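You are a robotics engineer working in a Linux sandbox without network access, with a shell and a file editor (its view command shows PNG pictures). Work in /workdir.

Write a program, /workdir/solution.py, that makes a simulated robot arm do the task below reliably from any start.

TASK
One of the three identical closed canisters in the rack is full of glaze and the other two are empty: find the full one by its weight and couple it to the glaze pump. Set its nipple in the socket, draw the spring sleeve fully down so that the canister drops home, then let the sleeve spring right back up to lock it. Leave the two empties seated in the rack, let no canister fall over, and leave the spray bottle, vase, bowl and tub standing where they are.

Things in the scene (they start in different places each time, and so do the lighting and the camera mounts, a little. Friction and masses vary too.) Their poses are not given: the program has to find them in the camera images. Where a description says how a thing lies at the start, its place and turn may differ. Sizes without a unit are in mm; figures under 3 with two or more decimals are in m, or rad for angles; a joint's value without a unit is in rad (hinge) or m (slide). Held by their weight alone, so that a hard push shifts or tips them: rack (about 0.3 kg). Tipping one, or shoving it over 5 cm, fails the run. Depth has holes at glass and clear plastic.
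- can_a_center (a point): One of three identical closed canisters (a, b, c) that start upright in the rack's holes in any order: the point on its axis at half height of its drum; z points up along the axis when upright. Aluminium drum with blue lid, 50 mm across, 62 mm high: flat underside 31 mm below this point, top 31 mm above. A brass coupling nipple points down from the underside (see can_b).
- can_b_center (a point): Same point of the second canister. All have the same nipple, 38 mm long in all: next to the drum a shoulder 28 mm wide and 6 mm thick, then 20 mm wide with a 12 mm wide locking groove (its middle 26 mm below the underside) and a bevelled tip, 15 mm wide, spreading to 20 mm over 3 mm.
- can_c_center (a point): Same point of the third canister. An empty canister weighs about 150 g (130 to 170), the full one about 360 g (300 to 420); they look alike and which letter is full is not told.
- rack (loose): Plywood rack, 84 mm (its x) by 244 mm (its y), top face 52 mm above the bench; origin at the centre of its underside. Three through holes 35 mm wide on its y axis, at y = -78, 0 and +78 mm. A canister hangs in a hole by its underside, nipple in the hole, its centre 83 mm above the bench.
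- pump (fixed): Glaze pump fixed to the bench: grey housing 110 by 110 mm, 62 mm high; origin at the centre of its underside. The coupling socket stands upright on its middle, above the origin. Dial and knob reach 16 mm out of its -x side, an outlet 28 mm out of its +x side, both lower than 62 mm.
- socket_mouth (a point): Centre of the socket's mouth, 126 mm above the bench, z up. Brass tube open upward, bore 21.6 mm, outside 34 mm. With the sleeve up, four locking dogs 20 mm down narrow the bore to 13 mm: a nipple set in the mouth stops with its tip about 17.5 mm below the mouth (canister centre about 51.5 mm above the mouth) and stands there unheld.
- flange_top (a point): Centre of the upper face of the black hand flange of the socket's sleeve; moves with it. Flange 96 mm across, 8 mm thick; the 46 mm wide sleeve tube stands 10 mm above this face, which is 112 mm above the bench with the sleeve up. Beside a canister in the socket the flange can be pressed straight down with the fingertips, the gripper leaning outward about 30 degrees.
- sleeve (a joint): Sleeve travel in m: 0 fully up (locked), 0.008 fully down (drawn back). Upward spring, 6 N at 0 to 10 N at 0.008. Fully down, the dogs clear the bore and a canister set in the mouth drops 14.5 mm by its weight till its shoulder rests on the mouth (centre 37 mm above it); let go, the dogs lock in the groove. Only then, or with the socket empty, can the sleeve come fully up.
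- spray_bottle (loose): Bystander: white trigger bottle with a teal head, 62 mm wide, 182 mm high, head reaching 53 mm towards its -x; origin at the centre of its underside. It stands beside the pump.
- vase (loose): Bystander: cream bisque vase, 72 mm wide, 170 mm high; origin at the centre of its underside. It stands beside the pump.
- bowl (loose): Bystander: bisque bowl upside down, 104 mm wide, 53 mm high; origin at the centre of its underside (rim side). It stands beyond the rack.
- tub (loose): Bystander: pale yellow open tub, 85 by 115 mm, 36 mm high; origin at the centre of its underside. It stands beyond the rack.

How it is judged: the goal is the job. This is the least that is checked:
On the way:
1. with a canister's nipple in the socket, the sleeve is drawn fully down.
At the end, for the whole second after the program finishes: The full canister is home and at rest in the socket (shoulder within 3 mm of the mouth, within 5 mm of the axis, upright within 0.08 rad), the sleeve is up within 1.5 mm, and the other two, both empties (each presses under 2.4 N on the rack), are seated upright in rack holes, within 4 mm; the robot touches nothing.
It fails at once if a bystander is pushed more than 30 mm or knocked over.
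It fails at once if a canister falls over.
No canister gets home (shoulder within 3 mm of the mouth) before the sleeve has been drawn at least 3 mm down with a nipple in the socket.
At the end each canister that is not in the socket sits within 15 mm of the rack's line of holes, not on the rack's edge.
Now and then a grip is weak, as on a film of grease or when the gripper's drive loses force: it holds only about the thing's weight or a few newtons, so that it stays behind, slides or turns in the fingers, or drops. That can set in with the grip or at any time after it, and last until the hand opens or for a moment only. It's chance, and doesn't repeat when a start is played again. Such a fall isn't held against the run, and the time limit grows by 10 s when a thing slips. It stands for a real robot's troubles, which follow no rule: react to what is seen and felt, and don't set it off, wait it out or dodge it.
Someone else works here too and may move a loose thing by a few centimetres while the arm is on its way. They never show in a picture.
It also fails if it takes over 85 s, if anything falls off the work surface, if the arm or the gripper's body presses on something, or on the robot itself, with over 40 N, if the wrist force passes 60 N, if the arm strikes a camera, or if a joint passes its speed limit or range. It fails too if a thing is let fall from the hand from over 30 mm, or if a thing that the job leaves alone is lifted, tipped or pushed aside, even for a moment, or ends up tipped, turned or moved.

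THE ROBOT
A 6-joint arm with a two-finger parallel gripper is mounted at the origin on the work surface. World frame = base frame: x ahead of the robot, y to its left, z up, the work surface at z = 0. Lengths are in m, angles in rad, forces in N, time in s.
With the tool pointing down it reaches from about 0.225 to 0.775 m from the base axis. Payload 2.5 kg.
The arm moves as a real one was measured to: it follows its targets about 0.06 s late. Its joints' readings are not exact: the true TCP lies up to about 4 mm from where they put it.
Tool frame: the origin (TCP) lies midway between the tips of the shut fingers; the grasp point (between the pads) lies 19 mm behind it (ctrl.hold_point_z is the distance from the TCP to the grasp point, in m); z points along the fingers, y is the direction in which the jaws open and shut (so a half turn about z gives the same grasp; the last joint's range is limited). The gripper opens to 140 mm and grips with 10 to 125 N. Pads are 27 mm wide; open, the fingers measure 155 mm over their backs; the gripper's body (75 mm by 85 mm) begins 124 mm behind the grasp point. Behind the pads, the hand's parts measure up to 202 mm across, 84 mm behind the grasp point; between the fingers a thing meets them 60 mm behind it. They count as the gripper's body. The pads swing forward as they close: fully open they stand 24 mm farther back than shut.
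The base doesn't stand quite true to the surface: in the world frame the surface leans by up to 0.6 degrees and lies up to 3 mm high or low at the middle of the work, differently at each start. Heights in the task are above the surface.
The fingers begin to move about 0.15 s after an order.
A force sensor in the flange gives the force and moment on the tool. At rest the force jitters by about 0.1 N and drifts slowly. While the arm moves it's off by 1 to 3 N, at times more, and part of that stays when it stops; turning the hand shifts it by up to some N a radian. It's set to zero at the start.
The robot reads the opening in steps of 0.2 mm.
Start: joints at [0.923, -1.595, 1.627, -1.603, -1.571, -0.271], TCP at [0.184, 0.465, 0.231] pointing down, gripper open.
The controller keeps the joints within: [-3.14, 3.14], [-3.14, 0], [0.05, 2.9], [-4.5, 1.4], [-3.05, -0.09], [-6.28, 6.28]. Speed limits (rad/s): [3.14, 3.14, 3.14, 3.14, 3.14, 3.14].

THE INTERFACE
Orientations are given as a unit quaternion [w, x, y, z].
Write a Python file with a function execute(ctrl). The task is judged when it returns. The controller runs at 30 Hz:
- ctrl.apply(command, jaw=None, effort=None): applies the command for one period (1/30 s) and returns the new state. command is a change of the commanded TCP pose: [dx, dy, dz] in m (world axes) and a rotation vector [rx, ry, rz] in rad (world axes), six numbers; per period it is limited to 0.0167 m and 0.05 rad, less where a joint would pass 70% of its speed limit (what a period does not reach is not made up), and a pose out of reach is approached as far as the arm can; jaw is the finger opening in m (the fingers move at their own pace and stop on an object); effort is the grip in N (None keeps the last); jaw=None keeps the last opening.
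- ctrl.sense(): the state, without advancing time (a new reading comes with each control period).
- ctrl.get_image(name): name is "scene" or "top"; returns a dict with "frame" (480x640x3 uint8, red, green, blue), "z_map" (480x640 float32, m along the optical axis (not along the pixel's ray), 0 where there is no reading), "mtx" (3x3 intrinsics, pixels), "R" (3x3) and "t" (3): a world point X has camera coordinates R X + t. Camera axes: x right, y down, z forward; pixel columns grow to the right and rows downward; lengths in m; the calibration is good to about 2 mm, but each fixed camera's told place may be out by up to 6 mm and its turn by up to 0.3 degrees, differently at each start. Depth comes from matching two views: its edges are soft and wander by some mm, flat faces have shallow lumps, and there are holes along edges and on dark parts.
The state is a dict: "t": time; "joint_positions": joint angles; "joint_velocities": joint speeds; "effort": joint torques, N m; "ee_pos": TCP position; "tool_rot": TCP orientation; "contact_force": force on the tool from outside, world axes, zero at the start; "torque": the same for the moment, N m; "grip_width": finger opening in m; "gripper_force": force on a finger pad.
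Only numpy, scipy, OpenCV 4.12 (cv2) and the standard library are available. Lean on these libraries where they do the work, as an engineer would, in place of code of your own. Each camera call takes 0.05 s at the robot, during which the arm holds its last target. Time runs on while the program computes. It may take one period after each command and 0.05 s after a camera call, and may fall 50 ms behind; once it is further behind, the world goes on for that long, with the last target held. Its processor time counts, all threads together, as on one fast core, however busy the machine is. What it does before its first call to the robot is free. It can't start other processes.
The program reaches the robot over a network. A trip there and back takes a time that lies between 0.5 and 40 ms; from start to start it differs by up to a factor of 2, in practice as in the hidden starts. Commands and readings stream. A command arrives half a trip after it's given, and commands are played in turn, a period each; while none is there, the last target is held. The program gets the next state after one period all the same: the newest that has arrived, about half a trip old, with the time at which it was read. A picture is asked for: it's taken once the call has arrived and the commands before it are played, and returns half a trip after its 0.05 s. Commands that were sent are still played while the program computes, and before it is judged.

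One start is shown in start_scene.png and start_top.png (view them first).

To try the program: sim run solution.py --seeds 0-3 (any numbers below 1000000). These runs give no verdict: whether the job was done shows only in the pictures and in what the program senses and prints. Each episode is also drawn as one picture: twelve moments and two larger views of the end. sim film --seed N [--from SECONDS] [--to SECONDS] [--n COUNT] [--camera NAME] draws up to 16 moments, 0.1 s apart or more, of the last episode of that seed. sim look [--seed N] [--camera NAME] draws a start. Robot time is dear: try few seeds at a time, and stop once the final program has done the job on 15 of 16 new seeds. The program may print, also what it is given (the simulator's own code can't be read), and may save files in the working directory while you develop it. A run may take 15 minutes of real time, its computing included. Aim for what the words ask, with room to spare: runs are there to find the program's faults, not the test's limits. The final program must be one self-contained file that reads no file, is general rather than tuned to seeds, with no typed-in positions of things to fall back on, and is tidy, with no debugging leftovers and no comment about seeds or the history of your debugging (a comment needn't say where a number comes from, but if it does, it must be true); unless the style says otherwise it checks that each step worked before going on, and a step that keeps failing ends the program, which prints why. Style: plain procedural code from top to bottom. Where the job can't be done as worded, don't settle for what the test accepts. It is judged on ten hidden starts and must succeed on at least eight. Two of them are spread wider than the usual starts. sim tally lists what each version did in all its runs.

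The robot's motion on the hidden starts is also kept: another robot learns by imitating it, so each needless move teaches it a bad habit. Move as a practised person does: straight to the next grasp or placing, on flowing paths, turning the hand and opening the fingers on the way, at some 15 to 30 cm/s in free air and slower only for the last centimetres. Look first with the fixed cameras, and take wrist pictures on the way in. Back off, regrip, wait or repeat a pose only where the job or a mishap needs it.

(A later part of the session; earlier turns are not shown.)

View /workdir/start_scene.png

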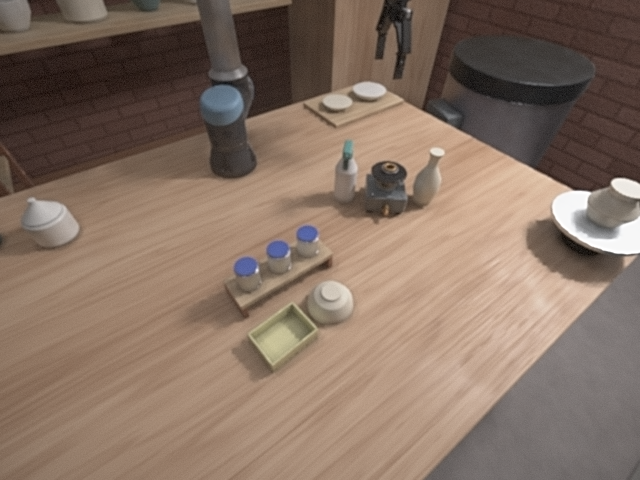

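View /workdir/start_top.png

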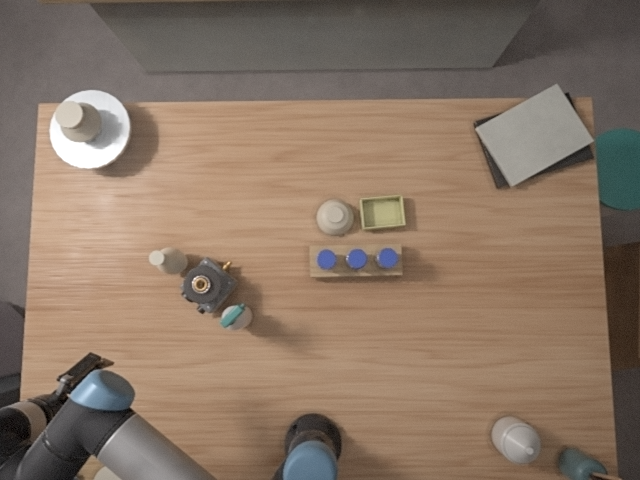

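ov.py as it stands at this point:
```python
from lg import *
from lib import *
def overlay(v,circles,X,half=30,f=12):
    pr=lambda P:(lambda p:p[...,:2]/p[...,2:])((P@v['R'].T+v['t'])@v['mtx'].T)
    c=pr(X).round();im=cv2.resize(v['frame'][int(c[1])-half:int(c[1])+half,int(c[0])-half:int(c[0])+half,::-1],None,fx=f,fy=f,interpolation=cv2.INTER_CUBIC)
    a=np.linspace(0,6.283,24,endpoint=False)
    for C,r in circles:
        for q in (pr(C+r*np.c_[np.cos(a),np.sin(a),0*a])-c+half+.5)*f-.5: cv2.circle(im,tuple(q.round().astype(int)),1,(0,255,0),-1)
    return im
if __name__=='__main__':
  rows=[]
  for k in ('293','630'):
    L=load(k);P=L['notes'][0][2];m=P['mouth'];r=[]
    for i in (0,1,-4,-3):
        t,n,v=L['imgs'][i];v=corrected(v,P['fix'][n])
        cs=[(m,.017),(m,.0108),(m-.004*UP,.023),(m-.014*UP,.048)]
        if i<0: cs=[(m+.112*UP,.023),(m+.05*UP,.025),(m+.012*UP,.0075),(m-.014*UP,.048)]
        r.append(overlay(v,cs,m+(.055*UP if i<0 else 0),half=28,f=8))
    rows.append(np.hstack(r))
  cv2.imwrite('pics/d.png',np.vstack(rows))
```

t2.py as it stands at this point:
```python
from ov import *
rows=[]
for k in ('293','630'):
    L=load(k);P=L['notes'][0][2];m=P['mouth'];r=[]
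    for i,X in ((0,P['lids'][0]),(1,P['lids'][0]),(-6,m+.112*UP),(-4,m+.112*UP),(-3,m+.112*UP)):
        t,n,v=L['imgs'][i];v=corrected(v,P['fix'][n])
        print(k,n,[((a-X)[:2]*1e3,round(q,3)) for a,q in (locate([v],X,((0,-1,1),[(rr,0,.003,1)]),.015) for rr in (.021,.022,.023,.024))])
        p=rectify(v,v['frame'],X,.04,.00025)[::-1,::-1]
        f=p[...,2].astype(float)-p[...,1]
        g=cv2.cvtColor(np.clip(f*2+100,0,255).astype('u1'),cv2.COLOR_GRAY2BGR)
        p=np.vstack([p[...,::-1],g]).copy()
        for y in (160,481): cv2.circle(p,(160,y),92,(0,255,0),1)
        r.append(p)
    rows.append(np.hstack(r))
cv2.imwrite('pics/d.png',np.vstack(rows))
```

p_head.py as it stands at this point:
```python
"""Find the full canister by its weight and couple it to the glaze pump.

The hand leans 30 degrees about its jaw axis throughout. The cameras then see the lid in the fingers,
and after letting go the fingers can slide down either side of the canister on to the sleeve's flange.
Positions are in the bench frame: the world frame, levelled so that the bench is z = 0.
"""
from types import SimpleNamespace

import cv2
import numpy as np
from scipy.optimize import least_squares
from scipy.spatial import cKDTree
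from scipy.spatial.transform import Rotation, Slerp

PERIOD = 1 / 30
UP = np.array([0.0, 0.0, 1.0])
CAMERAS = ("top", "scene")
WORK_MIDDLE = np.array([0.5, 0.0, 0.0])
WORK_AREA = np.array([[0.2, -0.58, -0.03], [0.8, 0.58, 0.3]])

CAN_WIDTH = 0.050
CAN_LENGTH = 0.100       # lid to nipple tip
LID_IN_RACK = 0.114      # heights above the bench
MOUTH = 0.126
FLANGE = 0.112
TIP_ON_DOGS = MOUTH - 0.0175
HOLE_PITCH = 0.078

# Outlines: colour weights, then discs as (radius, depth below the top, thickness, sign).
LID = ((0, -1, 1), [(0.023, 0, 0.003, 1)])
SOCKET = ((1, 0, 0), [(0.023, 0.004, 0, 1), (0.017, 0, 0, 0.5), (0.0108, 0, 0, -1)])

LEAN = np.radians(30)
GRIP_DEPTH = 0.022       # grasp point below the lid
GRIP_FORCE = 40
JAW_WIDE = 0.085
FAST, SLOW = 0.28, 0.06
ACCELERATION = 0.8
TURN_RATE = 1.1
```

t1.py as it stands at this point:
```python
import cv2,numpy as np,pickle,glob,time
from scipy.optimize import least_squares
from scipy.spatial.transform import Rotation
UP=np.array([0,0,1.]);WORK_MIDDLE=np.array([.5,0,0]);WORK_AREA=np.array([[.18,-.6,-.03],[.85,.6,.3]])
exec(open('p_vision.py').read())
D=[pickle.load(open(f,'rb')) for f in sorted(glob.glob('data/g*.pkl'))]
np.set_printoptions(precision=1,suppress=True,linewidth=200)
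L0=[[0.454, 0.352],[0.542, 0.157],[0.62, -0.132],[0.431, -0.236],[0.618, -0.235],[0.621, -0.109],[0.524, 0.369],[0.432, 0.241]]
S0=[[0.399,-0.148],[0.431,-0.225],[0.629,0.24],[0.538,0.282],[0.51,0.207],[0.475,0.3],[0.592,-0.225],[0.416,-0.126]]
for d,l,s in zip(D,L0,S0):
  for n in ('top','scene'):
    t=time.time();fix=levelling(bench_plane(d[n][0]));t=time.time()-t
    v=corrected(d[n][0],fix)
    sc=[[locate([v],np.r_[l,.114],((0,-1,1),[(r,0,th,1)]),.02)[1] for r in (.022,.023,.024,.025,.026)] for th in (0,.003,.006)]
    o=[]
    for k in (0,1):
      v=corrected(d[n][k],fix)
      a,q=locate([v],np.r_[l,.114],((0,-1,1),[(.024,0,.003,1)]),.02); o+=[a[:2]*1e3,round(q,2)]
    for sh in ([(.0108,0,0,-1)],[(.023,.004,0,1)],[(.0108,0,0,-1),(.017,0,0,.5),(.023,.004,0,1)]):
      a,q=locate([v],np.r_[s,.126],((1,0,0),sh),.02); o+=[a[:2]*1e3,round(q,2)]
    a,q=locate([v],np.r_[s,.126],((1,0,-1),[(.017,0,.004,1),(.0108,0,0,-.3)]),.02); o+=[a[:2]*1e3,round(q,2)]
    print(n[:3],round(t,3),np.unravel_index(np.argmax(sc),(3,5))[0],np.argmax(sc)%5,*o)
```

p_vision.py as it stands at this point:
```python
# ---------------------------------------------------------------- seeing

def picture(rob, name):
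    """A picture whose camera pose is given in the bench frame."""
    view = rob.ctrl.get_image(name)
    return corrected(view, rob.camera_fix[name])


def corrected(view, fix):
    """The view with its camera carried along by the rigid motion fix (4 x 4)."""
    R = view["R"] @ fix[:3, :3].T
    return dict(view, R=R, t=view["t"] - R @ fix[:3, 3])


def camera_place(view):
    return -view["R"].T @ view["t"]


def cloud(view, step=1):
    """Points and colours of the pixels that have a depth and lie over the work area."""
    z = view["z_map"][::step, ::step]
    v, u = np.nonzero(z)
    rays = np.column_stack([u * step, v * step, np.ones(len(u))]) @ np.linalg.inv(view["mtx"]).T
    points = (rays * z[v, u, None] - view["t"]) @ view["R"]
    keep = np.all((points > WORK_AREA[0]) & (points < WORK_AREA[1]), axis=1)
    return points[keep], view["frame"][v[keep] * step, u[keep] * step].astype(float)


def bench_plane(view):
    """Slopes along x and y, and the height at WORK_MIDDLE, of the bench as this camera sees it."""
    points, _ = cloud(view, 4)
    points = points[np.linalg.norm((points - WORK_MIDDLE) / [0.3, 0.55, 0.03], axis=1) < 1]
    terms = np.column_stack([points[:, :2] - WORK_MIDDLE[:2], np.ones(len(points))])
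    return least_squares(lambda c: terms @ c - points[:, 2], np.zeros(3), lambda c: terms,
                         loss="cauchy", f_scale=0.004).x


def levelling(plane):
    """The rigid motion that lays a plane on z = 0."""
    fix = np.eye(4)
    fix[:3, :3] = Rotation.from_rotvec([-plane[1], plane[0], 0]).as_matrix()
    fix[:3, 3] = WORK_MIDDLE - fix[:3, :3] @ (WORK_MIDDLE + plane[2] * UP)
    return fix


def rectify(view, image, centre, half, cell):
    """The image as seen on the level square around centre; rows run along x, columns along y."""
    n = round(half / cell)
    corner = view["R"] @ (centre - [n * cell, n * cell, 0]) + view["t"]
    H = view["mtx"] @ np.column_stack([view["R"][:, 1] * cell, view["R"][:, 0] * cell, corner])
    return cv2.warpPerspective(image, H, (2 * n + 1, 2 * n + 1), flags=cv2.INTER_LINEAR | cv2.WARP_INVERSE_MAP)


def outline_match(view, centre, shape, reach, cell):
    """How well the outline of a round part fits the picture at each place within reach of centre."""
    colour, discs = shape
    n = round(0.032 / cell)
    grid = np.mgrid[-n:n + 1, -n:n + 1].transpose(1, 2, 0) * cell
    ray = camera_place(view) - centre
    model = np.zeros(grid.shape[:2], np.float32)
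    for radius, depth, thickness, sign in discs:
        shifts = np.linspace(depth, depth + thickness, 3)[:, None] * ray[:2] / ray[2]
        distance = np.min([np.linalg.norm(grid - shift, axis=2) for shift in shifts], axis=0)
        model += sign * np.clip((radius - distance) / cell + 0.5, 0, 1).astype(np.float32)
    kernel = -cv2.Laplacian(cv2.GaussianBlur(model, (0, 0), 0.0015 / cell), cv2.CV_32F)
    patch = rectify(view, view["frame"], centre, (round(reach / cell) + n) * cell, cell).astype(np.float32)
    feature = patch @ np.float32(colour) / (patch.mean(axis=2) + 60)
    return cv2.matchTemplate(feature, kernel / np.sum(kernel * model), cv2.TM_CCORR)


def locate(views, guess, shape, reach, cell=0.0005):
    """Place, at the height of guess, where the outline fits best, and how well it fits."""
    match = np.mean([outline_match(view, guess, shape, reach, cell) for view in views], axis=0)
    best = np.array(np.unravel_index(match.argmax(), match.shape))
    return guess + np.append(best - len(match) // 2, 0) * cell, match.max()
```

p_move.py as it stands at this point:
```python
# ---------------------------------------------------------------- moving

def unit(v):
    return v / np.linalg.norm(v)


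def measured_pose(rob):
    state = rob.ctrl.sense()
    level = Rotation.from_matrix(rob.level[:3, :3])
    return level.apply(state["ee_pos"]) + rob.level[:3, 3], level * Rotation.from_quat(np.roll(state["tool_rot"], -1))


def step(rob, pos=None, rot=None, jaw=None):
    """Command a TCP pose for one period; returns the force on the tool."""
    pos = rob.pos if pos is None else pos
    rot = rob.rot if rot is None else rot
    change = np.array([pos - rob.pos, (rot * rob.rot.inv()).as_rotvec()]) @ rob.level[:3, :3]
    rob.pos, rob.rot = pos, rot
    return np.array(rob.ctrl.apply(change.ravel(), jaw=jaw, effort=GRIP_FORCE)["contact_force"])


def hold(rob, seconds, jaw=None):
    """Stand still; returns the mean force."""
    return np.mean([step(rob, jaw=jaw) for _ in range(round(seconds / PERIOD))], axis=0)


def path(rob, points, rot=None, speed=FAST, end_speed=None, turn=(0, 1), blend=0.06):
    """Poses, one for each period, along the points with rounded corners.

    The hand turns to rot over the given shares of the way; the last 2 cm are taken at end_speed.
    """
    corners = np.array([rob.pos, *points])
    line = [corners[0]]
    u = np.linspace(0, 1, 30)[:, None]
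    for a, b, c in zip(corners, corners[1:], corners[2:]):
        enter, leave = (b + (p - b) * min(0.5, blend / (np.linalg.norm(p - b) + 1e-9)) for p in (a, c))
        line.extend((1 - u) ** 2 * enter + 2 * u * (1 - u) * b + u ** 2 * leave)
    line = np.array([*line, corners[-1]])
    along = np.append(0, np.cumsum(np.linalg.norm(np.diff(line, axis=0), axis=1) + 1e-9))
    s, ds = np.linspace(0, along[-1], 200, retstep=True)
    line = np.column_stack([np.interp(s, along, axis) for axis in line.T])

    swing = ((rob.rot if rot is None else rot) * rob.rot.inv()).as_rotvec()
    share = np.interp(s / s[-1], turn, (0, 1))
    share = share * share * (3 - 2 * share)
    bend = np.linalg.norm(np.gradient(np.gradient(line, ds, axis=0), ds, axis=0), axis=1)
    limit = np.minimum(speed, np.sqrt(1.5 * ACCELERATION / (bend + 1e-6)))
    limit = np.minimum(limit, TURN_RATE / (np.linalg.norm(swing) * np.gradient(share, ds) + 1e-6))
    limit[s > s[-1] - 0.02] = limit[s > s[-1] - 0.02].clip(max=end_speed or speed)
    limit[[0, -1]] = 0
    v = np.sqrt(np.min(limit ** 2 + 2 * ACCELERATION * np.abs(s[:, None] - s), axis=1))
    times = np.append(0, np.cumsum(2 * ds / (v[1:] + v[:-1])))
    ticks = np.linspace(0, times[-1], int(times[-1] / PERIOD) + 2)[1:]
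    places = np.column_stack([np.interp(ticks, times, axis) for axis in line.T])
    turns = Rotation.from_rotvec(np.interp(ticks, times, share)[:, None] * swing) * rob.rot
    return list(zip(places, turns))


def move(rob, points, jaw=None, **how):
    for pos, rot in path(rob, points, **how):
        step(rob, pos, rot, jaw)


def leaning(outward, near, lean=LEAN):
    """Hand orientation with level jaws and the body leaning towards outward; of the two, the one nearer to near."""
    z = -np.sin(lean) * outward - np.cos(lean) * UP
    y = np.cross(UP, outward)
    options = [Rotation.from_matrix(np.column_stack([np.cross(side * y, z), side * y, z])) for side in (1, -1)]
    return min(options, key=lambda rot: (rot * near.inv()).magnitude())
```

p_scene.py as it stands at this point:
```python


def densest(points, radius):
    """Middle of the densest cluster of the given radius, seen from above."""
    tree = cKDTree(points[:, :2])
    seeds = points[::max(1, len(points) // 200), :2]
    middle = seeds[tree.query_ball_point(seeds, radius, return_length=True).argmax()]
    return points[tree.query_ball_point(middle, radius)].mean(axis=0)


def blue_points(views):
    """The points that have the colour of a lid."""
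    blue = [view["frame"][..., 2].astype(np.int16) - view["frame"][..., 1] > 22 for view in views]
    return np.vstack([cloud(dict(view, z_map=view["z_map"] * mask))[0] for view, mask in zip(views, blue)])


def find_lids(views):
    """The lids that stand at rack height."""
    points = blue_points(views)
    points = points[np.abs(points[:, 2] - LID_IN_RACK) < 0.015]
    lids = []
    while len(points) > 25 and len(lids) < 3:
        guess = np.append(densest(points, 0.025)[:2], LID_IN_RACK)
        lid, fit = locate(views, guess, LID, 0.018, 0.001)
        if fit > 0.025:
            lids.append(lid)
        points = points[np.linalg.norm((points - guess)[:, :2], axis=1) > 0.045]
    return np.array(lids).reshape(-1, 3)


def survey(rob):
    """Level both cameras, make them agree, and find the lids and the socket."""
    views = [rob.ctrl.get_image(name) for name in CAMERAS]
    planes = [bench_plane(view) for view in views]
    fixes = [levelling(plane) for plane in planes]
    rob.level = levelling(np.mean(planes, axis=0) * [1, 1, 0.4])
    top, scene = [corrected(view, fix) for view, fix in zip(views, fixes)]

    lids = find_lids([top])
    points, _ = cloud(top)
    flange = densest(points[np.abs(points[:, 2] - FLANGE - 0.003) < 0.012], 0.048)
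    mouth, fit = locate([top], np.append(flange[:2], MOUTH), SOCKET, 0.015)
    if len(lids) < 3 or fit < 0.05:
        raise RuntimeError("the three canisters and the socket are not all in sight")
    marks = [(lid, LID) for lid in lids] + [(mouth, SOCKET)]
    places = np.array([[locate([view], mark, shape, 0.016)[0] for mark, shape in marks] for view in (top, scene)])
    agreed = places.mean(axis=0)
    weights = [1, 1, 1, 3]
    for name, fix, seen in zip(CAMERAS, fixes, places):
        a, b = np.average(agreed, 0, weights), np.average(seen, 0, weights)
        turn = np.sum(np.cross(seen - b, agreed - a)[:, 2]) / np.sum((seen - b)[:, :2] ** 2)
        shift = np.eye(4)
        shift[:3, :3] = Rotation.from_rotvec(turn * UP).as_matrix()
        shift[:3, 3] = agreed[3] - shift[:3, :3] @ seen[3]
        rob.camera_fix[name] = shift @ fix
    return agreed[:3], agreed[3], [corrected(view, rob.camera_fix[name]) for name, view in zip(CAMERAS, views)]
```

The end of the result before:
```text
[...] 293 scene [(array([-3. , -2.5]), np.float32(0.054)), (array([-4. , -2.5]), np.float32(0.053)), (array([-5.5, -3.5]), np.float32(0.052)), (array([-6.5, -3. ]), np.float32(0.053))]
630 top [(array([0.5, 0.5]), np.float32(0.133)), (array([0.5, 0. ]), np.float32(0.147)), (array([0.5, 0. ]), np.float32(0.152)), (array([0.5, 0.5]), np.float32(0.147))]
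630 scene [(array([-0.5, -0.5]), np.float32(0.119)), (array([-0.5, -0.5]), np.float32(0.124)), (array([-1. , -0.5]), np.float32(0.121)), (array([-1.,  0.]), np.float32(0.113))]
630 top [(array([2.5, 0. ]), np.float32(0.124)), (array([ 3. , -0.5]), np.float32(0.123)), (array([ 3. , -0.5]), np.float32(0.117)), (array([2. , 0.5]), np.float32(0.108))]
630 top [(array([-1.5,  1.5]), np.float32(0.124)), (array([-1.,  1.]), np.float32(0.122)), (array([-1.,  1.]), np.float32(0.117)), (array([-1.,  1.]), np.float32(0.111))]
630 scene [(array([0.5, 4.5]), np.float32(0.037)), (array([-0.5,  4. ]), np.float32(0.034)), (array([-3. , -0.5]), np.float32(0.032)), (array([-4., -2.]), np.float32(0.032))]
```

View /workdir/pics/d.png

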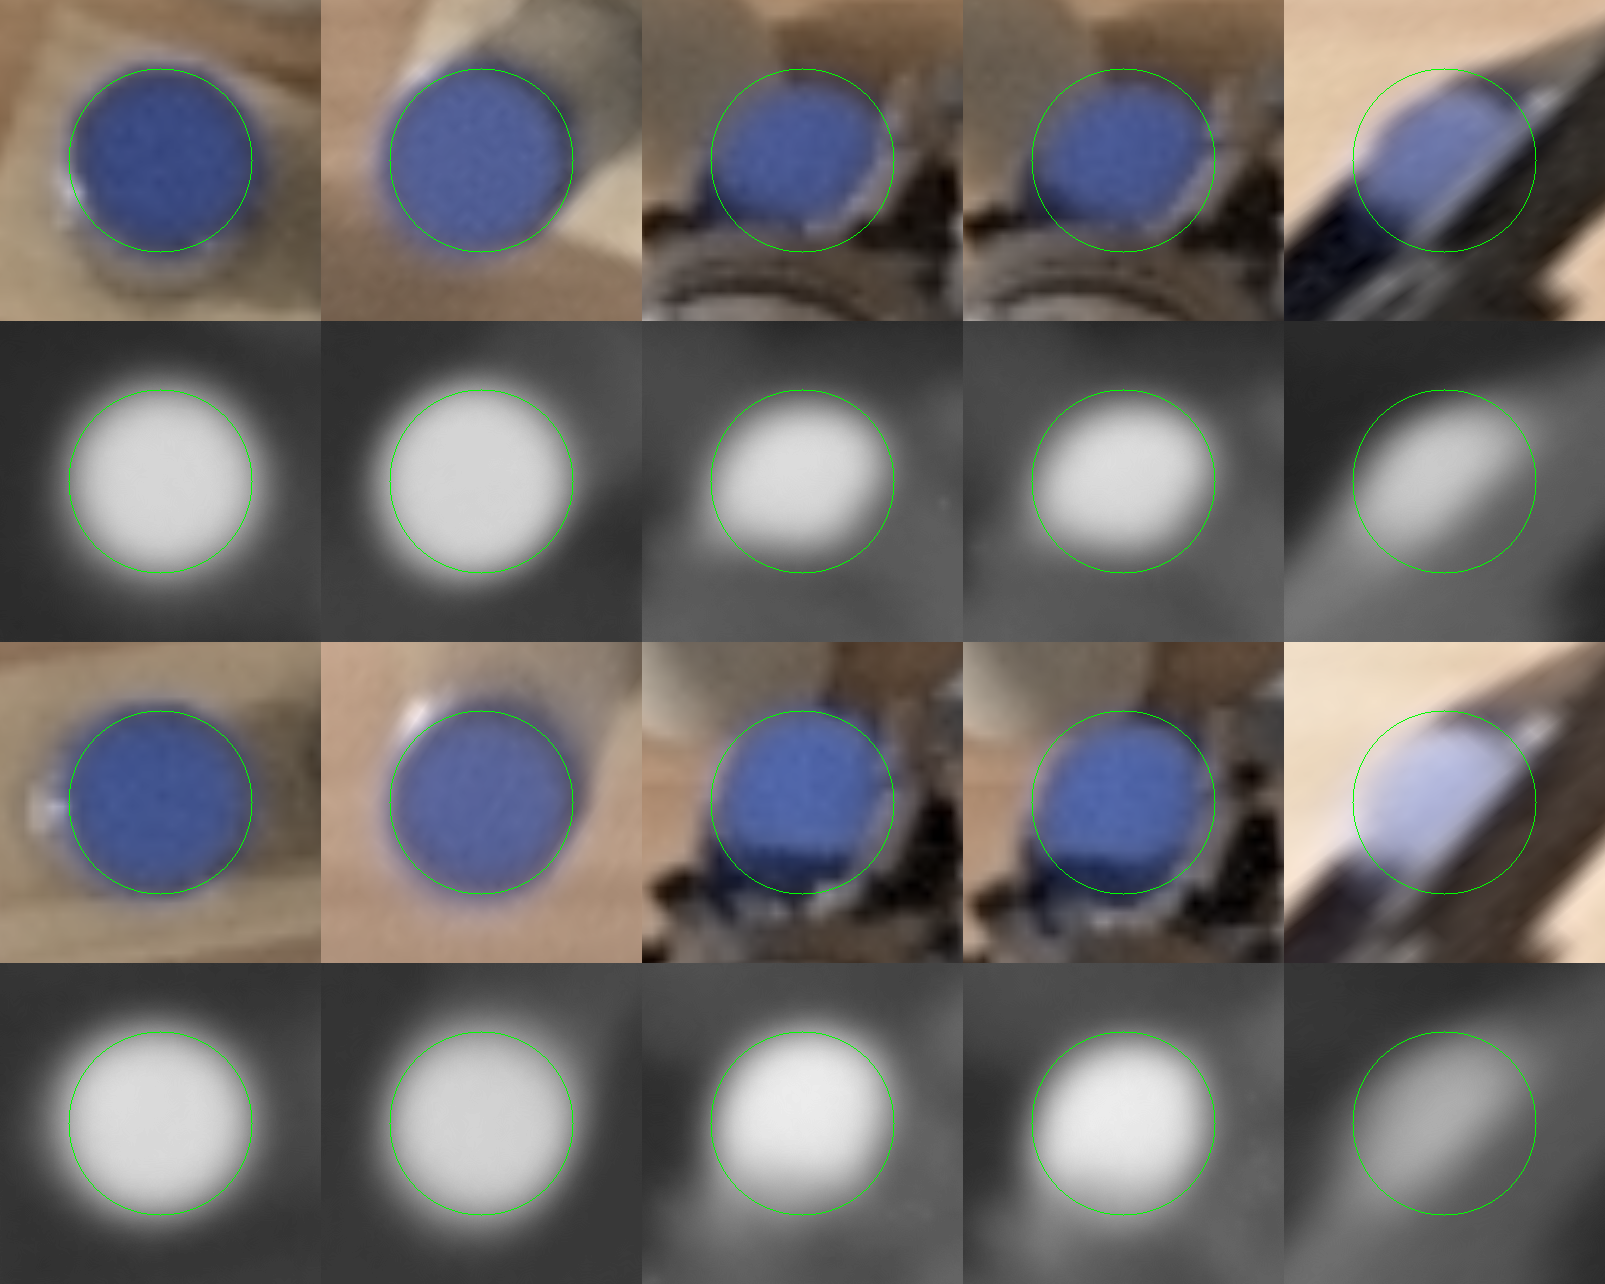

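```bash
cd /workdir; python3 - <<'E'
s=open('p_head.py').read()
s=s.replace('leans 30 degrees','leans 35 degrees')
s=s[:s.index('# Outlines')]+'''FULL_WEIGHT = 2.3        # N, between an empty and the full canister

# Outlines: colour weights, then discs as (radius, depth below the top, thickness, sign).
LID = ((0, -1, 1), [(0.0235, 0, 0.003, 1)])
SOCKET = ((1, 0, 0), [(0.023, 0.004, 0, 1), (0.017, 0, 0, 0.5), (0.0108, 0, 0, -1)])

LEAN = np.radians(35)
GRIP_DEPTH = 0.024       # grasp point below the lid
GRIP_FORCE = 50
SENSOR_LEVER = 0.32      # grasp point to the point that the wrist moment is taken about
WRIST_LENGTH = 0.345     # TCP to the wrist's centre
WRIST_REACH = 0.78
JAW_WIDE, JAW_PRESS, JAW_SHUT = 0.088, 0.068, 0.030
FAST = 0.28
ACCELERATION = 0.8
TURN_RATE = 1.1


'''
open('p_head.py','w').write(s)
s=open('p_vision.py').read()
s=s[:s.index('def outline_match')]+'''def hand_distance(points, hand):
    """Distance of points from a box model of the hand, given as (TCP, orientation, opening)."""
    pos, rot, opening = hand
    half = opening / 2
    low = np.array([[0, half, -0.070], [0, 0, -0.190], [0, 0, -0.250], [0, 0, -0.400]])
    high = np.array([[0.0135, half + 0.009, 0], [0.019, half + 0.034, -0.070], [0.038, 0.043, -0.143],
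                     [0.050, 0.050, -0.250]])
    local = (points - pos) @ rot.as_matrix()
    local[..., :2] = np.abs(local[..., :2])
    local = local[..., None, :]
    return np.linalg.norm(local - np.clip(local, low, high), axis=-1).min(axis=-1)


def rim_in_sight(view, centre, hand):
    """For each of RIM_ANGLES, whether the camera sees that piece of a lid's rim past the hand."""
    rim = centre + 0.021 * np.column_stack([np.cos(RIM_ANGLES), np.sin(RIM_ANGLES), 0 * RIM_ANGLES])
    rays = rim[:, None] + np.arange(0, 0.33, 0.01)[:, None] * unit(camera_place(view) - centre)
    return hand_distance(rays, hand).min(axis=1) > 0.003


def outline_match(view, centre, shape, reach, cell, hand):
    """How well the outline of a round part fits the picture at each place within reach of centre."""
    colour, discs = shape
    n = round(0.032 / cell)
    grid = np.mgrid[-n:n + 1, -n:n + 1].transpose(1, 2, 0) * cell
    ray = camera_place(view) - centre
    model = np.zeros(grid.shape[:2], np.float32)
    for radius, depth, thickness, sign in discs:
        shifts = np.linspace(depth, depth + thickness, 3)[:, None] * ray[:2] / ray[2]
        distance = np.min([np.linalg.norm(grid - shift, axis=2) for shift in shifts], axis=0)
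        model += sign * np.clip((radius - distance) / cell + 0.5, 0, 1).astype(np.float32)
    kernel = -cv2.Laplacian(cv2.GaussianBlur(model, (0, 0), 0.0015 / cell), cv2.CV_32F)
    kernel /= np.sum(kernel * model)
    if hand:
        angle = np.arctan2(grid[..., 1], grid[..., 0])
        kernel *= np.interp(angle, RIM_ANGLES, rim_in_sight(view, centre, hand), period=2 * np.pi)
    patch = rectify(view, view["frame"], centre, (round(reach / cell) + n) * cell, cell).astype(np.float32)
    feature = patch @ np.float32(colour) / (patch.mean(axis=2) + 60)
    return cv2.matchTemplate(feature, kernel, cv2.TM_CCORR)


def locate(views, guess, shape, reach, cell=0.0005, hand=None):
    """Place, at the height of guess, where the outline fits best, and how well it fits."""
    match = np.mean([outline_match(view, guess, shape, reach, cell, hand) for view in views], axis=0)
    best = np.array(np.unravel_index(match.argmax(), match.shape))
    return guess + np.append(best - len(match) // 2, 0) * cell, match.max()
'''
open('p_vision.py','w').write(s)
s=open('p_head.py').read()
s=s.replace('\nLEAN =','RIM_ANGLES = np.radians(np.arange(0, 360, 10))\n\nLEAN =')
open('p_head.py','w').write(s)
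E
cat p_head.py p_vision.py p_scene.py p_move.py > lib.py
cat > t2.py <<'E'
from ov import *
import time
for k in ('293','630'):
    L=load(k);P=L['notes'][0][2];m=P['mouth'];H=[n for n in L['notes'] if n[1]=='hover'][0][2]
    hand=(H['pos'],Rotation.from_quat(H['rot']),.049)
    V=[corrected(v,P['fix'][n]) for t,n,v in L['imgs'][-6:-4]];X=m+.112*UP
    for vs in (V[:1],V[1:],V):
        t=time.time();a,q=locate(vs,X,LID,.015,hand=hand);t=time.time()-t
        b=blue_points(vs);b=b[np.linalg.norm(b-X,axis=1)<.05]
        print(k,(a-X)*1e3,q,t,rim_in_sight(vs[0],X,hand).sum(),len(b),(np.median(b,0)-X)*1e3)
E
python3 t2.py
```

```text
293 [-3. -2.  0.] 0.051903795 0.009375810623168945 13 152 [ 1.38  0.01 -0.38]
293 [-6. -2.  0.] 0.04717895 0.0056760311126708984 20 129 [ 1.13  5.76 -1.25]
293 [-4.5 -2.   0. ] 0.047715113 0.009731292724609375 13 281 [ 1.27  3.09 -1.08]
630 [ 1. -3.  0.] 0.069495544 0.00659632682800293 17 253 [-0.1   3.5  -3.43]
630 [-1.  -1.5  0. ] 0.025107145 0.005149126052856445 19 69 [ 3.53  4.65 -2.61]
630 [ 0.5 -3.   0. ] 0.046938583 0.010076045989990234 17 322 [ 0.39  4.07 -3.03]
```

```bash
cd /workdir; cat > p_move.py <<'E'
# ---------------------------------------------------------------- moving and feeling

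def unit(v):
    return v / np.linalg.norm(v)


def heading(angle):
    return np.array([np.cos(angle), np.sin(angle), 0.0])


def bearing(v):
    """Angle of a direction from straight ahead, 0 to 2 pi: turns between bearings pass on the base's side."""
    return np.arctan2(v[1], v[0]) % (2 * np.pi)


def leaning(outward, near, lean=LEAN):
    """Hand orientation with level jaws and the body leaning towards outward; of the two, the one nearer to near."""
    z = -np.sin(lean) * outward - np.cos(lean) * UP
    y = np.cross(UP, outward)
    options = [Rotation.from_matrix(np.column_stack([np.cross(side * y, z), side * y, z])) for side in (1, -1)]
    return min(options, key=lambda rot: (rot * near.inv()).magnitude())


def wrist_radius(pos, rot):
    return np.linalg.norm((pos - WRIST_LENGTH * rot.apply(UP))[..., :2], axis=-1)


def measured_pose(rob):
    state = rob.ctrl.sense()
    level = Rotation.from_matrix(rob.level[:3, :3])
    return level.apply(state["ee_pos"]) + rob.level[:3, 3], level * Rotation.from_quat(np.roll(state["tool_rot"], -1))


def hand_now(rob):
    return rob.pos, rob.rot, rob.ctrl.sense()["grip_width"]


def look(rob):
    """Pictures from both cameras. The pause also shows whether the arm fell short of its commands."""
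    views = [corrected(rob.ctrl.get_image(name), rob.camera_fix[name]) for name in CAMERAS]
    pos, rot = measured_pose(rob)
    if np.linalg.norm(pos - rob.pos) > 0.006 or (rot * rob.rot.inv()).magnitude() > 0.015:
        hold(rob, 0.2)
        rob.pos, rob.rot = measured_pose(rob)
    return views


def step(rob, pos=None, rot=None, jaw=None):
    """Command a TCP pose for one period; returns the force and the moment on the tool."""
    pos = rob.pos if pos is None else pos
    rot = rob.rot if rot is None else rot
    change = np.array([pos - rob.pos, (rot * rob.rot.inv()).as_rotvec()]) @ rob.level[:3, :3]
    rob.pos, rob.rot = pos, rot
    state = rob.ctrl.apply(change.ravel(), jaw=jaw, effort=GRIP_FORCE)
    return np.array([state["contact_force"], state["torque"]])


def hold(rob, seconds, jaw=None):
    """Stand still; returns the mean force and moment."""
    return np.mean([step(rob, jaw=jaw) for _ in range(round(seconds / PERIOD))], axis=0)


def path(rob, points, rot=None, speed=FAST, end_speed=None, turn=(0, 1)):
    """Poses, one for each period, along the points with rounded corners.

    The hand turns to rot between the given shares of the way; the last 15 mm are taken at end_speed.
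    """
    corners = np.array([rob.pos, *points])
    line = [corners[0]]
    u = np.linspace(0, 1, 100)[:, None]
    for a, b, c in zip(corners, corners[1:], corners[2:]):
        enter, leave = (b + (p - b) * min(0.5, 0.075 / (np.linalg.norm(p - b) + 1e-9)) for p in (a, c))
        line.extend((1 - u) ** 2 * enter + 2 * u * (1 - u) * b + u ** 2 * leave)
    line = np.array([*line, corners[-1]])
    along = np.append(0, np.cumsum(np.linalg.norm(np.diff(line, axis=0), axis=1) + 1e-9))
    s, ds = np.linspace(0, along[-1], 200, retstep=True)
    line = np.column_stack([np.interp(s, along, axis) for axis in line.T])

    swing = ((rob.rot if rot is None else rot) * rob.rot.inv()).as_rotvec()
    share = np.interp(s / s[-1], turn, (0, 1))
    share = share * share * (3 - 2 * share)
    wrist = line - WRIST_LENGTH * (Rotation.from_rotvec(share[:, None] * swing) * rob.rot).apply(UP)
    radius = np.maximum(np.linalg.norm(wrist[:, :2], axis=1), WRIST_OFFSET + 0.01)
    base_angle = np.arctan2(wrist[:, 1], wrist[:, 0]) - np.arcsin(WRIST_OFFSET / radius)
    turning = np.maximum(np.linalg.norm(swing) * np.gradient(share, ds), np.abs(np.gradient(base_angle, ds)))
    bend = np.linalg.norm(np.gradient(np.gradient(line, ds, axis=0), ds, axis=0), axis=1)
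    limit = np.minimum(np.sqrt(1.5 * ACCELERATION / (bend + 1e-6)), TURN_RATE / (turning + 1e-6))
    limit = np.minimum(limit, np.where(s > s[-1] - 0.015, end_speed or speed, speed))
    limit[[0, -1]] = 0
    v = np.sqrt(np.min(limit ** 2 + 2 * ACCELERATION * np.abs(s[:, None] - s), axis=1))
    times = np.append(0, np.cumsum(2 * ds / (v[1:] + v[:-1])))
    ticks = np.linspace(0, times[-1], int(times[-1] / PERIOD) + 2)[1:]
    places = np.column_stack([np.interp(ticks, times, axis) for axis in line.T])
    turns = Rotation.from_rotvec(np.interp(ticks, times, share)[:, None] * swing) * rob.rot
    return list(zip(places, turns))


def move(rob, points, jaw=None, stop=None, **how):
    """Follow a path; False if stop, given each force and moment, cut it short."""
    for pos, rot in path(rob, points, **how):
        wrench = step(rob, pos, rot, jaw)
        if stop and stop(wrench):
            return False
    return True


def bump(rob, limit=10):
    """A stop condition: the tool is pushed upward harder than it is now."""
    start = rob.ctrl.sense()["contact_force"][2]
    return lambda wrench: wrench[0, 2] - start > limit


def holding(rob):
    return rob.ctrl.sense()["grip_width"] > CAN_WIDTH - 0.008


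def firm(rob):
    return holding(rob) and rob.ctrl.sense()["gripper_force"] > GRIP_FORCE / 2


def load(rob, wrench):
    """Weight in the leaning hand, from the wrist moment, which is far steadier than the force."""
    moment_per_newton = np.cross(SENSOR_LEVER * rob.rot.apply(UP), -UP)
    return wrench[1] @ moment_per_newton / (moment_per_newton @ moment_per_newton)


E
sed -i 's/^WRIST_REACH = 0.78/WRIST_OFFSET = 0.133     # sideways offset of the wrist from the plane of the arm\nWRIST_REACH = 0.79/; s/^TURN_RATE = 1.1/TURN_RATE = 1.2/' p_head.py
python3 - <<'E'
s=open('/workdir/p_vision.py').read()
a=s.index('def picture');b=s.index('def corrected')
open('/workdir/p_vision.py','w').write(s[:a]+s[b:])
s=open('/workdir/p_scene.py').read()
s=s.replace('def find_lids(views):','def find_lids(views, hand=None):').replace('0.018, 0.001)','0.018, 0.001, hand)').replace('if fit > 0.025','if fit > 0.012')
open('/workdir/p_scene.py','w').write(s)
E
cat > p_task.py <<'E'
# ---------------------------------------------------------------- at the rack

def tall_things(rob, view, mouth):
    """Points on whatever stands tall near the pump, the robot left out."""
    points, _ = cloud(view)
    apart = np.linalg.norm((points - mouth)[:, :2], axis=1)
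    points = points[(points[:, 2] > 0.08) & (points[:, 2] < 0.2) & (apart < 0.25)
                    & ((apart > 0.062) | (points[:, 2] > 0.14))]
    return points[hand_distance(points, hand_now(rob)) > 0.025][::2]


def grasp_pose(rob, job, hole):
    """TCP pose that holds the canister in a hole, leaning along the row: away from the pump if that is in reach."""
    row = unit(job.lids[-1] - job.lids[0])
    rot = leaning(job.lean_side * row, job.rack_rot)
    return job.lids[hole] + job.offset - GRIP_DEPTH * UP + rob.ctrl.hold_point_z * rot.apply(UP), rot


def plan_rack(rob, lids, mouth):
    """Order the canisters from the nearer end and choose how the hand leans over them."""
    row = np.linalg.svd(lids - lids.mean(axis=0))[2][0] * [1, 1, 0]
    lids = lids[np.argsort(lids @ row * np.sign(row @ (lids.mean(axis=0) - rob.pos)))]
    row = unit(lids[-1] - lids[0])
    side = np.sign(row @ (lids[1] - mouth))
    if wrist_radius(lids, leaning(side * row, rob.rot)).max() > WRIST_REACH:
        side = -side
    return SimpleNamespace(lids=lids, mouth=mouth, lean_side=side, rack_rot=leaning(side * row, rob.rot),
                           offset=np.zeros(3))


def follow_rack(rob, job, views):
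    """Bring the lids' places up to date; True if the rack has been moved."""
    seen = find_lids(views, hand_now(rob))
    note('lids', seen=seen, lids=job.lids.copy())
    if len(seen) < 2 or np.sort(cKDTree(job.lids).query(seen)[0])[-1] < 0.008:
        return False
    row = unit(job.lids[-1] - job.lids[0])
    seen = seen[np.argsort(seen @ row)]
    row = unit(seen[-1] - seen[0])
    holes = np.round((seen - seen[0]) @ row / HOLE_PITCH)
    first = np.mean(seen - holes[:, None] * HOLE_PITCH * row, axis=0)
    rows = [first + (np.arange(3)[:, None] - skipped) * HOLE_PITCH * row for skipped in range(3 - int(holes[-1]))]
    if not rows:
        return False
    lids = min(rows, key=lambda lids: np.linalg.norm(lids - job.lids))
    if np.linalg.norm(lids - job.lids, axis=1).max() < 0.006:
        return False
    print("the rack has been moved")
    job.lids = lids
    return True


def reach_rack(rob, job, hole):
    """Come from anywhere to just above a canister, and look whether it is still there."""
    pos, rot = grasp_pose(rob, job, hole)
    above = pos + 0.065 * UP
    over = np.append(pos[:2], max(rob.pos[2], 0.225))
    move(rob, [over, above], rot=rot, jaw=JAW_WIDE, turn=(0, 0.9))
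    follow_rack(rob, job, look(rob))


def straddle(rob, job, hole):
    """Bring the open fingers either side of a canister; returns the empty hand's force and moment."""
    for _ in range(4):
        pos, rot = grasp_pose(rob, job, hole)
        corner = [np.append(pos[:2], rob.pos[2])] if rob.pos[2] > pos[2] + 0.03 else []
        if corner and np.linalg.norm(corner[0] - rob.pos) < 0.008:
            corner = []
        arrived = move(rob, [*corner, pos], rot=rot, jaw=JAW_WIDE, speed=0.2, end_speed=0.1, turn=(0, 0.6),
                       stop=bump(rob))
        if arrived:
            job.views = look(rob)
            if not follow_rack(rob, job, job.views):
                return hold(rob, 0.17)
        move(rob, [np.append(rob.pos[:2], pos[2] + 0.065)])
        follow_rack(rob, job, look(rob))
    raise RuntimeError("the fingers could not be brought around a canister")


def grip(rob, tare):
    """Shut the fingers, giving way along the jaws so that nothing is pushed aside; returns the way given."""
    start = rob.pos
    jaws = rob.rot.apply([0, 1, 0])
    hold(rob, 0.4, JAW_SHUT)
    push = 0
    for tick in range(25):
        moment = (step(rob, rob.pos + np.clip(0.00008 * push, -0.0005, 0.0005) * jaws) - tare)[1]
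        push = moment @ np.cross(rob.rot.apply(UP), jaws) / SENSOR_LEVER
        if tick >= 2 and abs(push) < 0.7:
            break
    return rob.pos - start


def weigh(rob, job, hole):
    """Lift a canister just clear of the rack. A full one stays in the hand (True), an empty is set down again."""
    for _ in range(4):
        tare = straddle(rob, job, hole)
        job.offset = job.offset + grip(rob, tare)
        seat = rob.pos
        if firm(rob):
            move(rob, [seat + 0.005 * UP], speed=0.04)
            hold(rob, 0.13)
            w = hold(rob, 0.2) - tare
            weight = load(rob, w)
            print(f"canister {hole + 1}: {weight:.2f} N", w[0].round(2), job.offset.round(4))
            if firm(rob) and weight > FULL_WEIGHT:
                job.tare, job.weight = tare, weight
                return True
            # A canister that really hung free keeps its weight as the hand starts down; one that slid does not.
            loads = [load(rob, step(rob, seat + height * UP) - tare) for height in np.linspace(0.0045, 0.0005, 9)]
            print(np.round(loads, 2))
            empty = firm(rob) and weight > 0.9 and abs(np.mean(loads[3:6]) - weight) < 0.5
        else:
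            empty = False
        hold(rob, 0.3, JAW_WIDE)
        if empty:
            return False
        print("the grip did not hold: gripping again")
    raise RuntimeError("a canister could not be gripped firmly")


def pick_full(rob, job):
    """Weigh along the row until the full canister is in the hand; returns its hole."""
    reach_rack(rob, job, 0)
    for hole in (0, 1, 2, 1, 0, 1, 2):
        if weigh(rob, job, hole):
            return hole
    raise RuntimeError("none of the canisters weighs as much as a full one")


# ---------------------------------------------------------------- at the pump

def press_place(rot, axis):
    """TCP place that puts the fingertips' lower corners on the flange, a little outward of the socket's axis."""
    z = rot.apply(UP)
    outward = unit(-z * [1, 1, 0])
    corner = np.append(axis[:2], FLANGE) + 0.018 * outward
    return corner + 0.0135 * unit(UP - z * z[2]) + 0.004 * z


def socket_rot(rob, job, upright, lid_to_tcp):
    """Turn the upright canister about its axis so that the hand is clear of things and the lid is in sight."""
    start = bearing(-upright.apply(UP))
    lid = job.mouth + (HOVER + CAN_LENGTH) * UP
    best = None
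    for angle in np.radians(np.arange(70, 291, 8)):
        rot = Rotation.from_rotvec((angle - start) * UP) * upright
        pos = lid + rot.apply(lid_to_tcp)
        low = press_place(rot, job.mouth) - 0.008 * UP
        clearance = min(hand_distance(job.tall, (low + rise * UP, rot, JAW_PRESS)).min(initial=1) for rise in (0, 0.04))
        sight = [rim_in_sight(view, lid, (pos, rot, CAN_WIDTH)).mean() for view in job.views]
        radius = wrist_radius(pos, rot)
        merit = (60 * min(clearance, 0.035) + 2 * min(sight[0], 0.6) + min(sight[1], 0.6) - 0.15 * abs(angle - start)
                 - 15 * max(0.26 - radius, 0, radius - 0.74))
        if abs(angle - start) < 2.9 and (best is None or merit > best[0]):
            best = merit, rot, (np.degrees(angle), clearance, sight, radius)
    print('azimuth', best[2])
    return best[1]


def carry(rob, job, upright, lid_to_tcp):
    """Take the canister over the bystanders to above the socket; False if the fingers lose it."""
    rot = socket_rot(rob, job, upright, lid_to_tcp)
    hover = job.mouth + (HOVER + CAN_LENGTH) * UP + rot.apply(lid_to_tcp)
    height = hover[2] - MOUTH - HOVER + 0.21
    start = rob.pos

    def slipped(wrench):
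        return not (firm(rob) if rob.pos[2] < start[2] + 0.035 else holding(rob))

    return move(rob, [np.append(start[:2], height), np.append(hover[:2], height), hover], rot=rot,
                turn=(0.1, 0.92), end_speed=0.1, stop=slipped)


def held_lid(rob, views, expected):
    """Where the lid in the hand is seen, or None."""
    points = blue_points(views)
    points = points[np.linalg.norm((points - expected) / [0.045, 0.045, 0.06], axis=1) < 1]
    if len(points) < 30:
        return None
    rise = np.median(points[:, 2]) + 0.002 - expected[2]
    guess = expected + (rise * UP if abs(rise) > 0.006 else 0)
    lid, fit = locate(views, guess, LID, 0.02, hand=hand_now(rob))
    print('lid', ((lid - expected) * 1e3).round(1), 'rise %.1f fit %.3f' % (rise * 1e3, fit),
          [((locate([v], guess, LID, 0.02, hand=hand_now(rob))[0] - expected)[:2] * 1e3).round(1) for v in views])
    return lid if fit > 0.012 else None


def insert(rob, job):
    """Line the canister up by sight and lower it by feel until it stands on the dogs."""
    views = look(rob)
    note('hover', pos=rob.pos, rot=rob.rot.as_quat(), fix=rob.camera_fix, mouth=job.mouth)
    lid = held_lid(rob, views, job.mouth + (HOVER + CAN_LENGTH) * UP)
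    if lid is None:
        return False
    tare = hold(rob, 0.1)
    at_mouth = rob.pos + job.mouth + CAN_LENGTH * UP - lid
    move(rob, [at_mouth + 0.014 * UP, at_mouth + 0.006 * UP], speed=0.1, stop=bump(rob, 5))
    force, rim, swept = np.zeros(3), None, 0
    for _ in range(330):
        depth = at_mouth[2] - rob.pos[2]
        if force[2] > 4 and depth > 0.012 or depth > 0.024:
            break
        change = -np.clip(0.00016 * (5.5 - force[2]), -0.0006, 0.0009) * UP
        if rim is None and force[2] > 4:
            rim, centre, waited = rob.pos[2], rob.pos, 0
            print('rim at depth %.1f' % (depth * 1e3), force.round(1))
        if rim is not None and rob.pos[2] > rim - 0.002:
            waited += 1
        if rim is not None and rob.pos[2] > rim - 0.002 and waited > 8:
            # On the rim: slide along a widening spiral until the tip drops in.
            radius = min(0.0025 * swept, 0.003 + 0.0007 * swept)
            if radius > 0.012:
                return False
            swept += min(0.3, 0.0006 / max(radius, 1e-4))
            change[:2] = (centre + radius * heading(swept) - rob.pos)[:2]
        else:
            side = force[:2] - np.clip(force[:2], -0.6, 0.6)
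            change[:2] = np.clip(0.00009 * side, -0.0005, 0.0005)
        force = (step(rob, rob.pos + change) - tare)[0]
        if not holding(rob):
            return False
    else:
        return False
    print('in: offset', ((rob.pos - at_mouth) * 1e3).round(1), 'swept %.1f' % swept, force.round(1))
    note('in', pos=rob.pos, at_mouth=at_mouth)
    lid = held_lid(rob, look(rob), np.append(job.mouth[:2], TIP_ON_DOGS + CAN_LENGTH))
    return lid is not None and lid[2] < MOUTH + CAN_LENGTH - 0.009


def press_sleeve(rob, job, axis):
    """Press the flange fully down with a fingertip either side of the canister, then let it rise.

    True if the sleeve went the whole way down and came the whole way back.
    """
    target = press_place(rob.rot, axis)
    move(rob, [target + 0.009 * UP], speed=0.18, end_speed=0.08, stop=bump(rob, 6))
    tare = hold(rob, 0.1)
    note('press')
    down, up = [], []
    force = 0
    while force < 16 and rob.pos[2] > target[2] - 0.022:
        force = (step(rob, rob.pos - (0.0009 if force < 3 else 0.0006) * UP) - tare)[0, 2]
        down.append((measured_pose(rob)[0][2], force))
    f = hold(rob, 0.3) - tare
    bottom = measured_pose(rob)[0][2]
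    while force > 2.5 or len(up) < 5:
        force = (step(rob, rob.pos + 0.001 * UP) - tare)[0, 2]
        up.append((measured_pose(rob)[0][2], force))
        if len(up) > 25:
            break
    top = [max((z for z, force in trace if force > 3), default=bottom) for trace in (down, up)]
    print('press', (np.array([top[0] - target[2], top[0] - bottom, top[1] - bottom]) * 1e3).round(1), f[0].round(1))
    return top[0] - bottom > 0.007 and top[1] - bottom > 0.006


def execute(ctrl):
    rob = SimpleNamespace(ctrl=ctrl, camera_fix={})
    lids, mouth, views = survey(rob)
    rob.pos, rob.rot = measured_pose(rob)
    job = plan_rack(rob, lids, mouth)
    job.tall = tall_things(rob, views[0], mouth)
    note('plan', lids=job.lids, mouth=mouth, fix=rob.camera_fix, level=rob.level)
    hole = pick_full(rob, job)
    for attempt in range(3):
        lid_to_tcp = rob.rot.inv().apply(-GRIP_DEPTH * UP) + ctrl.hold_point_z * UP
        seat = grasp_pose(rob, job, hole)[0]
        note('carry')
        if carry(rob, job, rob.rot, lid_to_tcp):
            break
        print('LOST', rob.pos, ctrl.sense()['t'])
        if holding(rob):
            move(rob, [seat], speed=0.06, stop=bump(rob, 8))
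            hold(rob, 0.3, JAW_WIDE)
            weigh(rob, job, hole)
        else:
            hold(rob, 1)
            look(rob)
            move(rob, [np.array([0.3, -0.0, 0.35])])
            look(rob)
            return
    if not insert(rob, job):
        print('INSERT FAILED')
        look(rob)
        return
    axis = (rob.pos - rob.rot.apply(lid_to_tcp) - mouth)
    outward = unit(-rob.rot.apply(UP) * [1, 1, 0])
    axis = mouth + axis - 0.5 * (axis @ outward) * outward
    hold(rob, 0.3, JAW_PRESS)
    print('pressed', press_sleeve(rob, job, axis))
    move(rob, [rob.pos - 0.12 * rob.rot.apply(UP)])
    held_lid(rob, look(rob), mouth + 0.068 * UP)
E
sed -i 's/^FAST = /HOVER = 0.025            # nipple tip above the mouth while the cameras line it up\nFAST = /' p_head.py
cat > mk.sh <<'E'
cat p_head.py p_vision.py p_scene.py p_move.py p_task.py > lib.py; cat lib.py p_log.py > dev.py
E
sh mk.sh; sim run dev.py --seeds 0-3
```

```text
seed 0: ran (15.52 s, 0.12 s of it while the program computed)
  peaks (forces smoothed over 0.04 s; joint_speed as a share of its limit): {'wrist_N': 25.47, 'joint_speed': 0.69}
  printed:
    canister 1: 4.05 N [-0.14 -0.32 -4.59] [-0. -0.  0.]
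    azimuth (np.float64(134.0), np.float64(0.04137051847622327), [np.float64(0.6666666666666666), np.float64(1.0)], np.float64(0.5791595289892492))
    lid [-1.5 -2.5  0. ] rise 1.8 fit 0.055 [array([-1. , -2.5]), array([-2., -2.])]
    in: offset [  0.3   0.3 -18.6] swept 0.0 [-1.8 -0.4  9.6]
    lid [ 2.5 -0.5  0. ] rise 0.4 fit 0.058 [array([ 2.5, -1. ]), array([1.5, 1.5])]
    press [-2.4  8.5  8. ] [-10.9   0.4  23.7]
    pressed True
    lid [1. 0. 0.] rise -0.2 fit 0.094 [array([ 2., -1.]), array([-0.5,  3. ])]
    LOG 630 t=14.2
seed 1: ran (21.07 s, 0.12 s of it while the program computed)
  peaks (forces smoothed over 0.04 s; joint_speed as a share of its limit): {'wrist_N': 31.8, 'joint_speed': 0.69}
  printed:
    canister 1: 1.61 N [ 0.23  0.12 -2.28] [-0.  0.  0.]
    [  1.4    1.42   1.58   1.67   1.55  -4.85  -8.44 -13.37 -17.83]
    the grip did not hold: gripping again
    canister 1: 1.61 N [-0.26  0.02 -1.97] [-0.  0.  0.]
    [ 1.5   1.38  1.47  1.6   1.52  1.65  1.62  0.69 -7.2 ]
    canister 2: 1.41 N [ 0.11 -0.18 -1.75] [-0.0001  0.      0.    ]
    [1.33 1.25 1.42 1.37 1.39 1.41 1.39 1.43 1.41]
    canister 3: 3.85 N [ 0.6  -0.09 -3.85] [-0.0002  0.      0.    ]
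    azimuth (np.float64(214.0), np.float64(0.041458009650377374), [np.float64(0.7222222222222222), np.float64(0.9166666666666666)], np.float64(0.3567477572344037))
    lid [ 2.  13.5  0. ] rise -2.9 fit 0.075 [array([ 1., 13.]), array([ 5.5, 13.5])]
    in: offset [ -0.3  -0.3 -15.9] swept 0.0 [-4.4  1.3 16.3]
    lid [1.5 0.  0. ] rise -0.0 fit 0.102 [array([ 1.5, -3. ]), array([2., 1.])]
    press [0.  8.7 8.5] [-12.3   3.8  29.2]
    pressed True
    lid [-1.  0.  0.] rise 0.1 fit 0.127 [array([-2., -1.]), array([0. , 0.5])]
    LOG 817 t=19.7
seed 2: ran (17.64 s, 0.07 s of it while the program computed)
  peaks (forces smoothed over 0.04 s; joint_speed as a share of its limit): {'wrist_N': 22.61, 'joint_speed': 0.63}
  printed:
    canister 1: 1.33 N [-0.1  -0.   -2.17] [ 0. -0.  0.]
    [1.26 1.13 1.26 1.42 1.46 1.31 1.35 1.37 1.37]
    canister 2: 3.64 N [-0.46 -0.4  -4.2 ] [ 0. -0.  0.]
    azimuth (np.float64(142.0), np.float64(0.04415546631664873), [np.float64(0.6111111111111112), np.float64(1.0)], np.float64(0.5951465615336107))
    lid [1.  1.5 0. ] rise 0.8 fit 0.088 [array([1., 2.]), array([1., 1.])]
    rim at depth 1.7 [-0.7 -0.3  6. ]
    in: offset [  3.   -0.4 -18.8] swept 0.3 [-0.3 -0.7  4.2]
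    lid [3. 0. 0.] rise 0.7 fit 0.077 [array([ 3. , -0.5]), array([3.5, 0. ])]
    press [-3.9  8.5  8. ] [-11.2   0.8  19.8]
    pressed True
    lid [ 0.  -1.5  0. ] rise -0.2 fit 0.118 [array([ 1.5, -2.5]), array([-0.5, -0.5])]
    LOG 293 t=16.3
seed 3: ran (14.28 s, 0.17 s of it while the program computed)
  peaks (forces smoothed over 0.04 s; joint_speed as a share of its limit): {'wrist_N': 37.95, 'joint_speed': 0.69}
  printed:
    canister 1: 3.61 N [-0.02  0.28 -3.81] [-0.  0.  0.]
    azimuth (np.float64(182.0), np.float64(0.03828385476772952), [np.float64(0.6666666666666666), np.float64(1.0)], np.float64(0.3387161772890153))
    lid [-1.5 -0.5  0. ] rise 1.4 fit 0.092 [array([ 0., -1.]), array([-2. ,  0.5])]
    rim at depth 3.7 [ 1.2 -3.4  4.3]
    in: offset [  0.5  -1.5 -18.4] swept 0.0 [-0.6  0.3  5.3]
    lid [ 1.5 -2.5  0. ] rise 1.2 fit 0.092 [array([ 3. , -2.5]), array([ 1.5, -2.5])]
    press [-2.9  8.5  8.3] [-19.3  10.7  31. ]
    pressed True
    lid [ 0. -2.  0.] rise 2.7 fit 0.123 [array([ 1., -4.]), array([ 0., -1.])]
    LOG 923 t=12.9
seed 0 drawn, picture: /workdir/pics/film_15_0.png
seed 1 drawn, picture: /workdir/pics/film_15_1.png
seed 2 drawn, picture: /workdir/pics/film_15_2.png
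seed 3 drawn, picture: /workdir/pics/film_15_3.png
4 run
```

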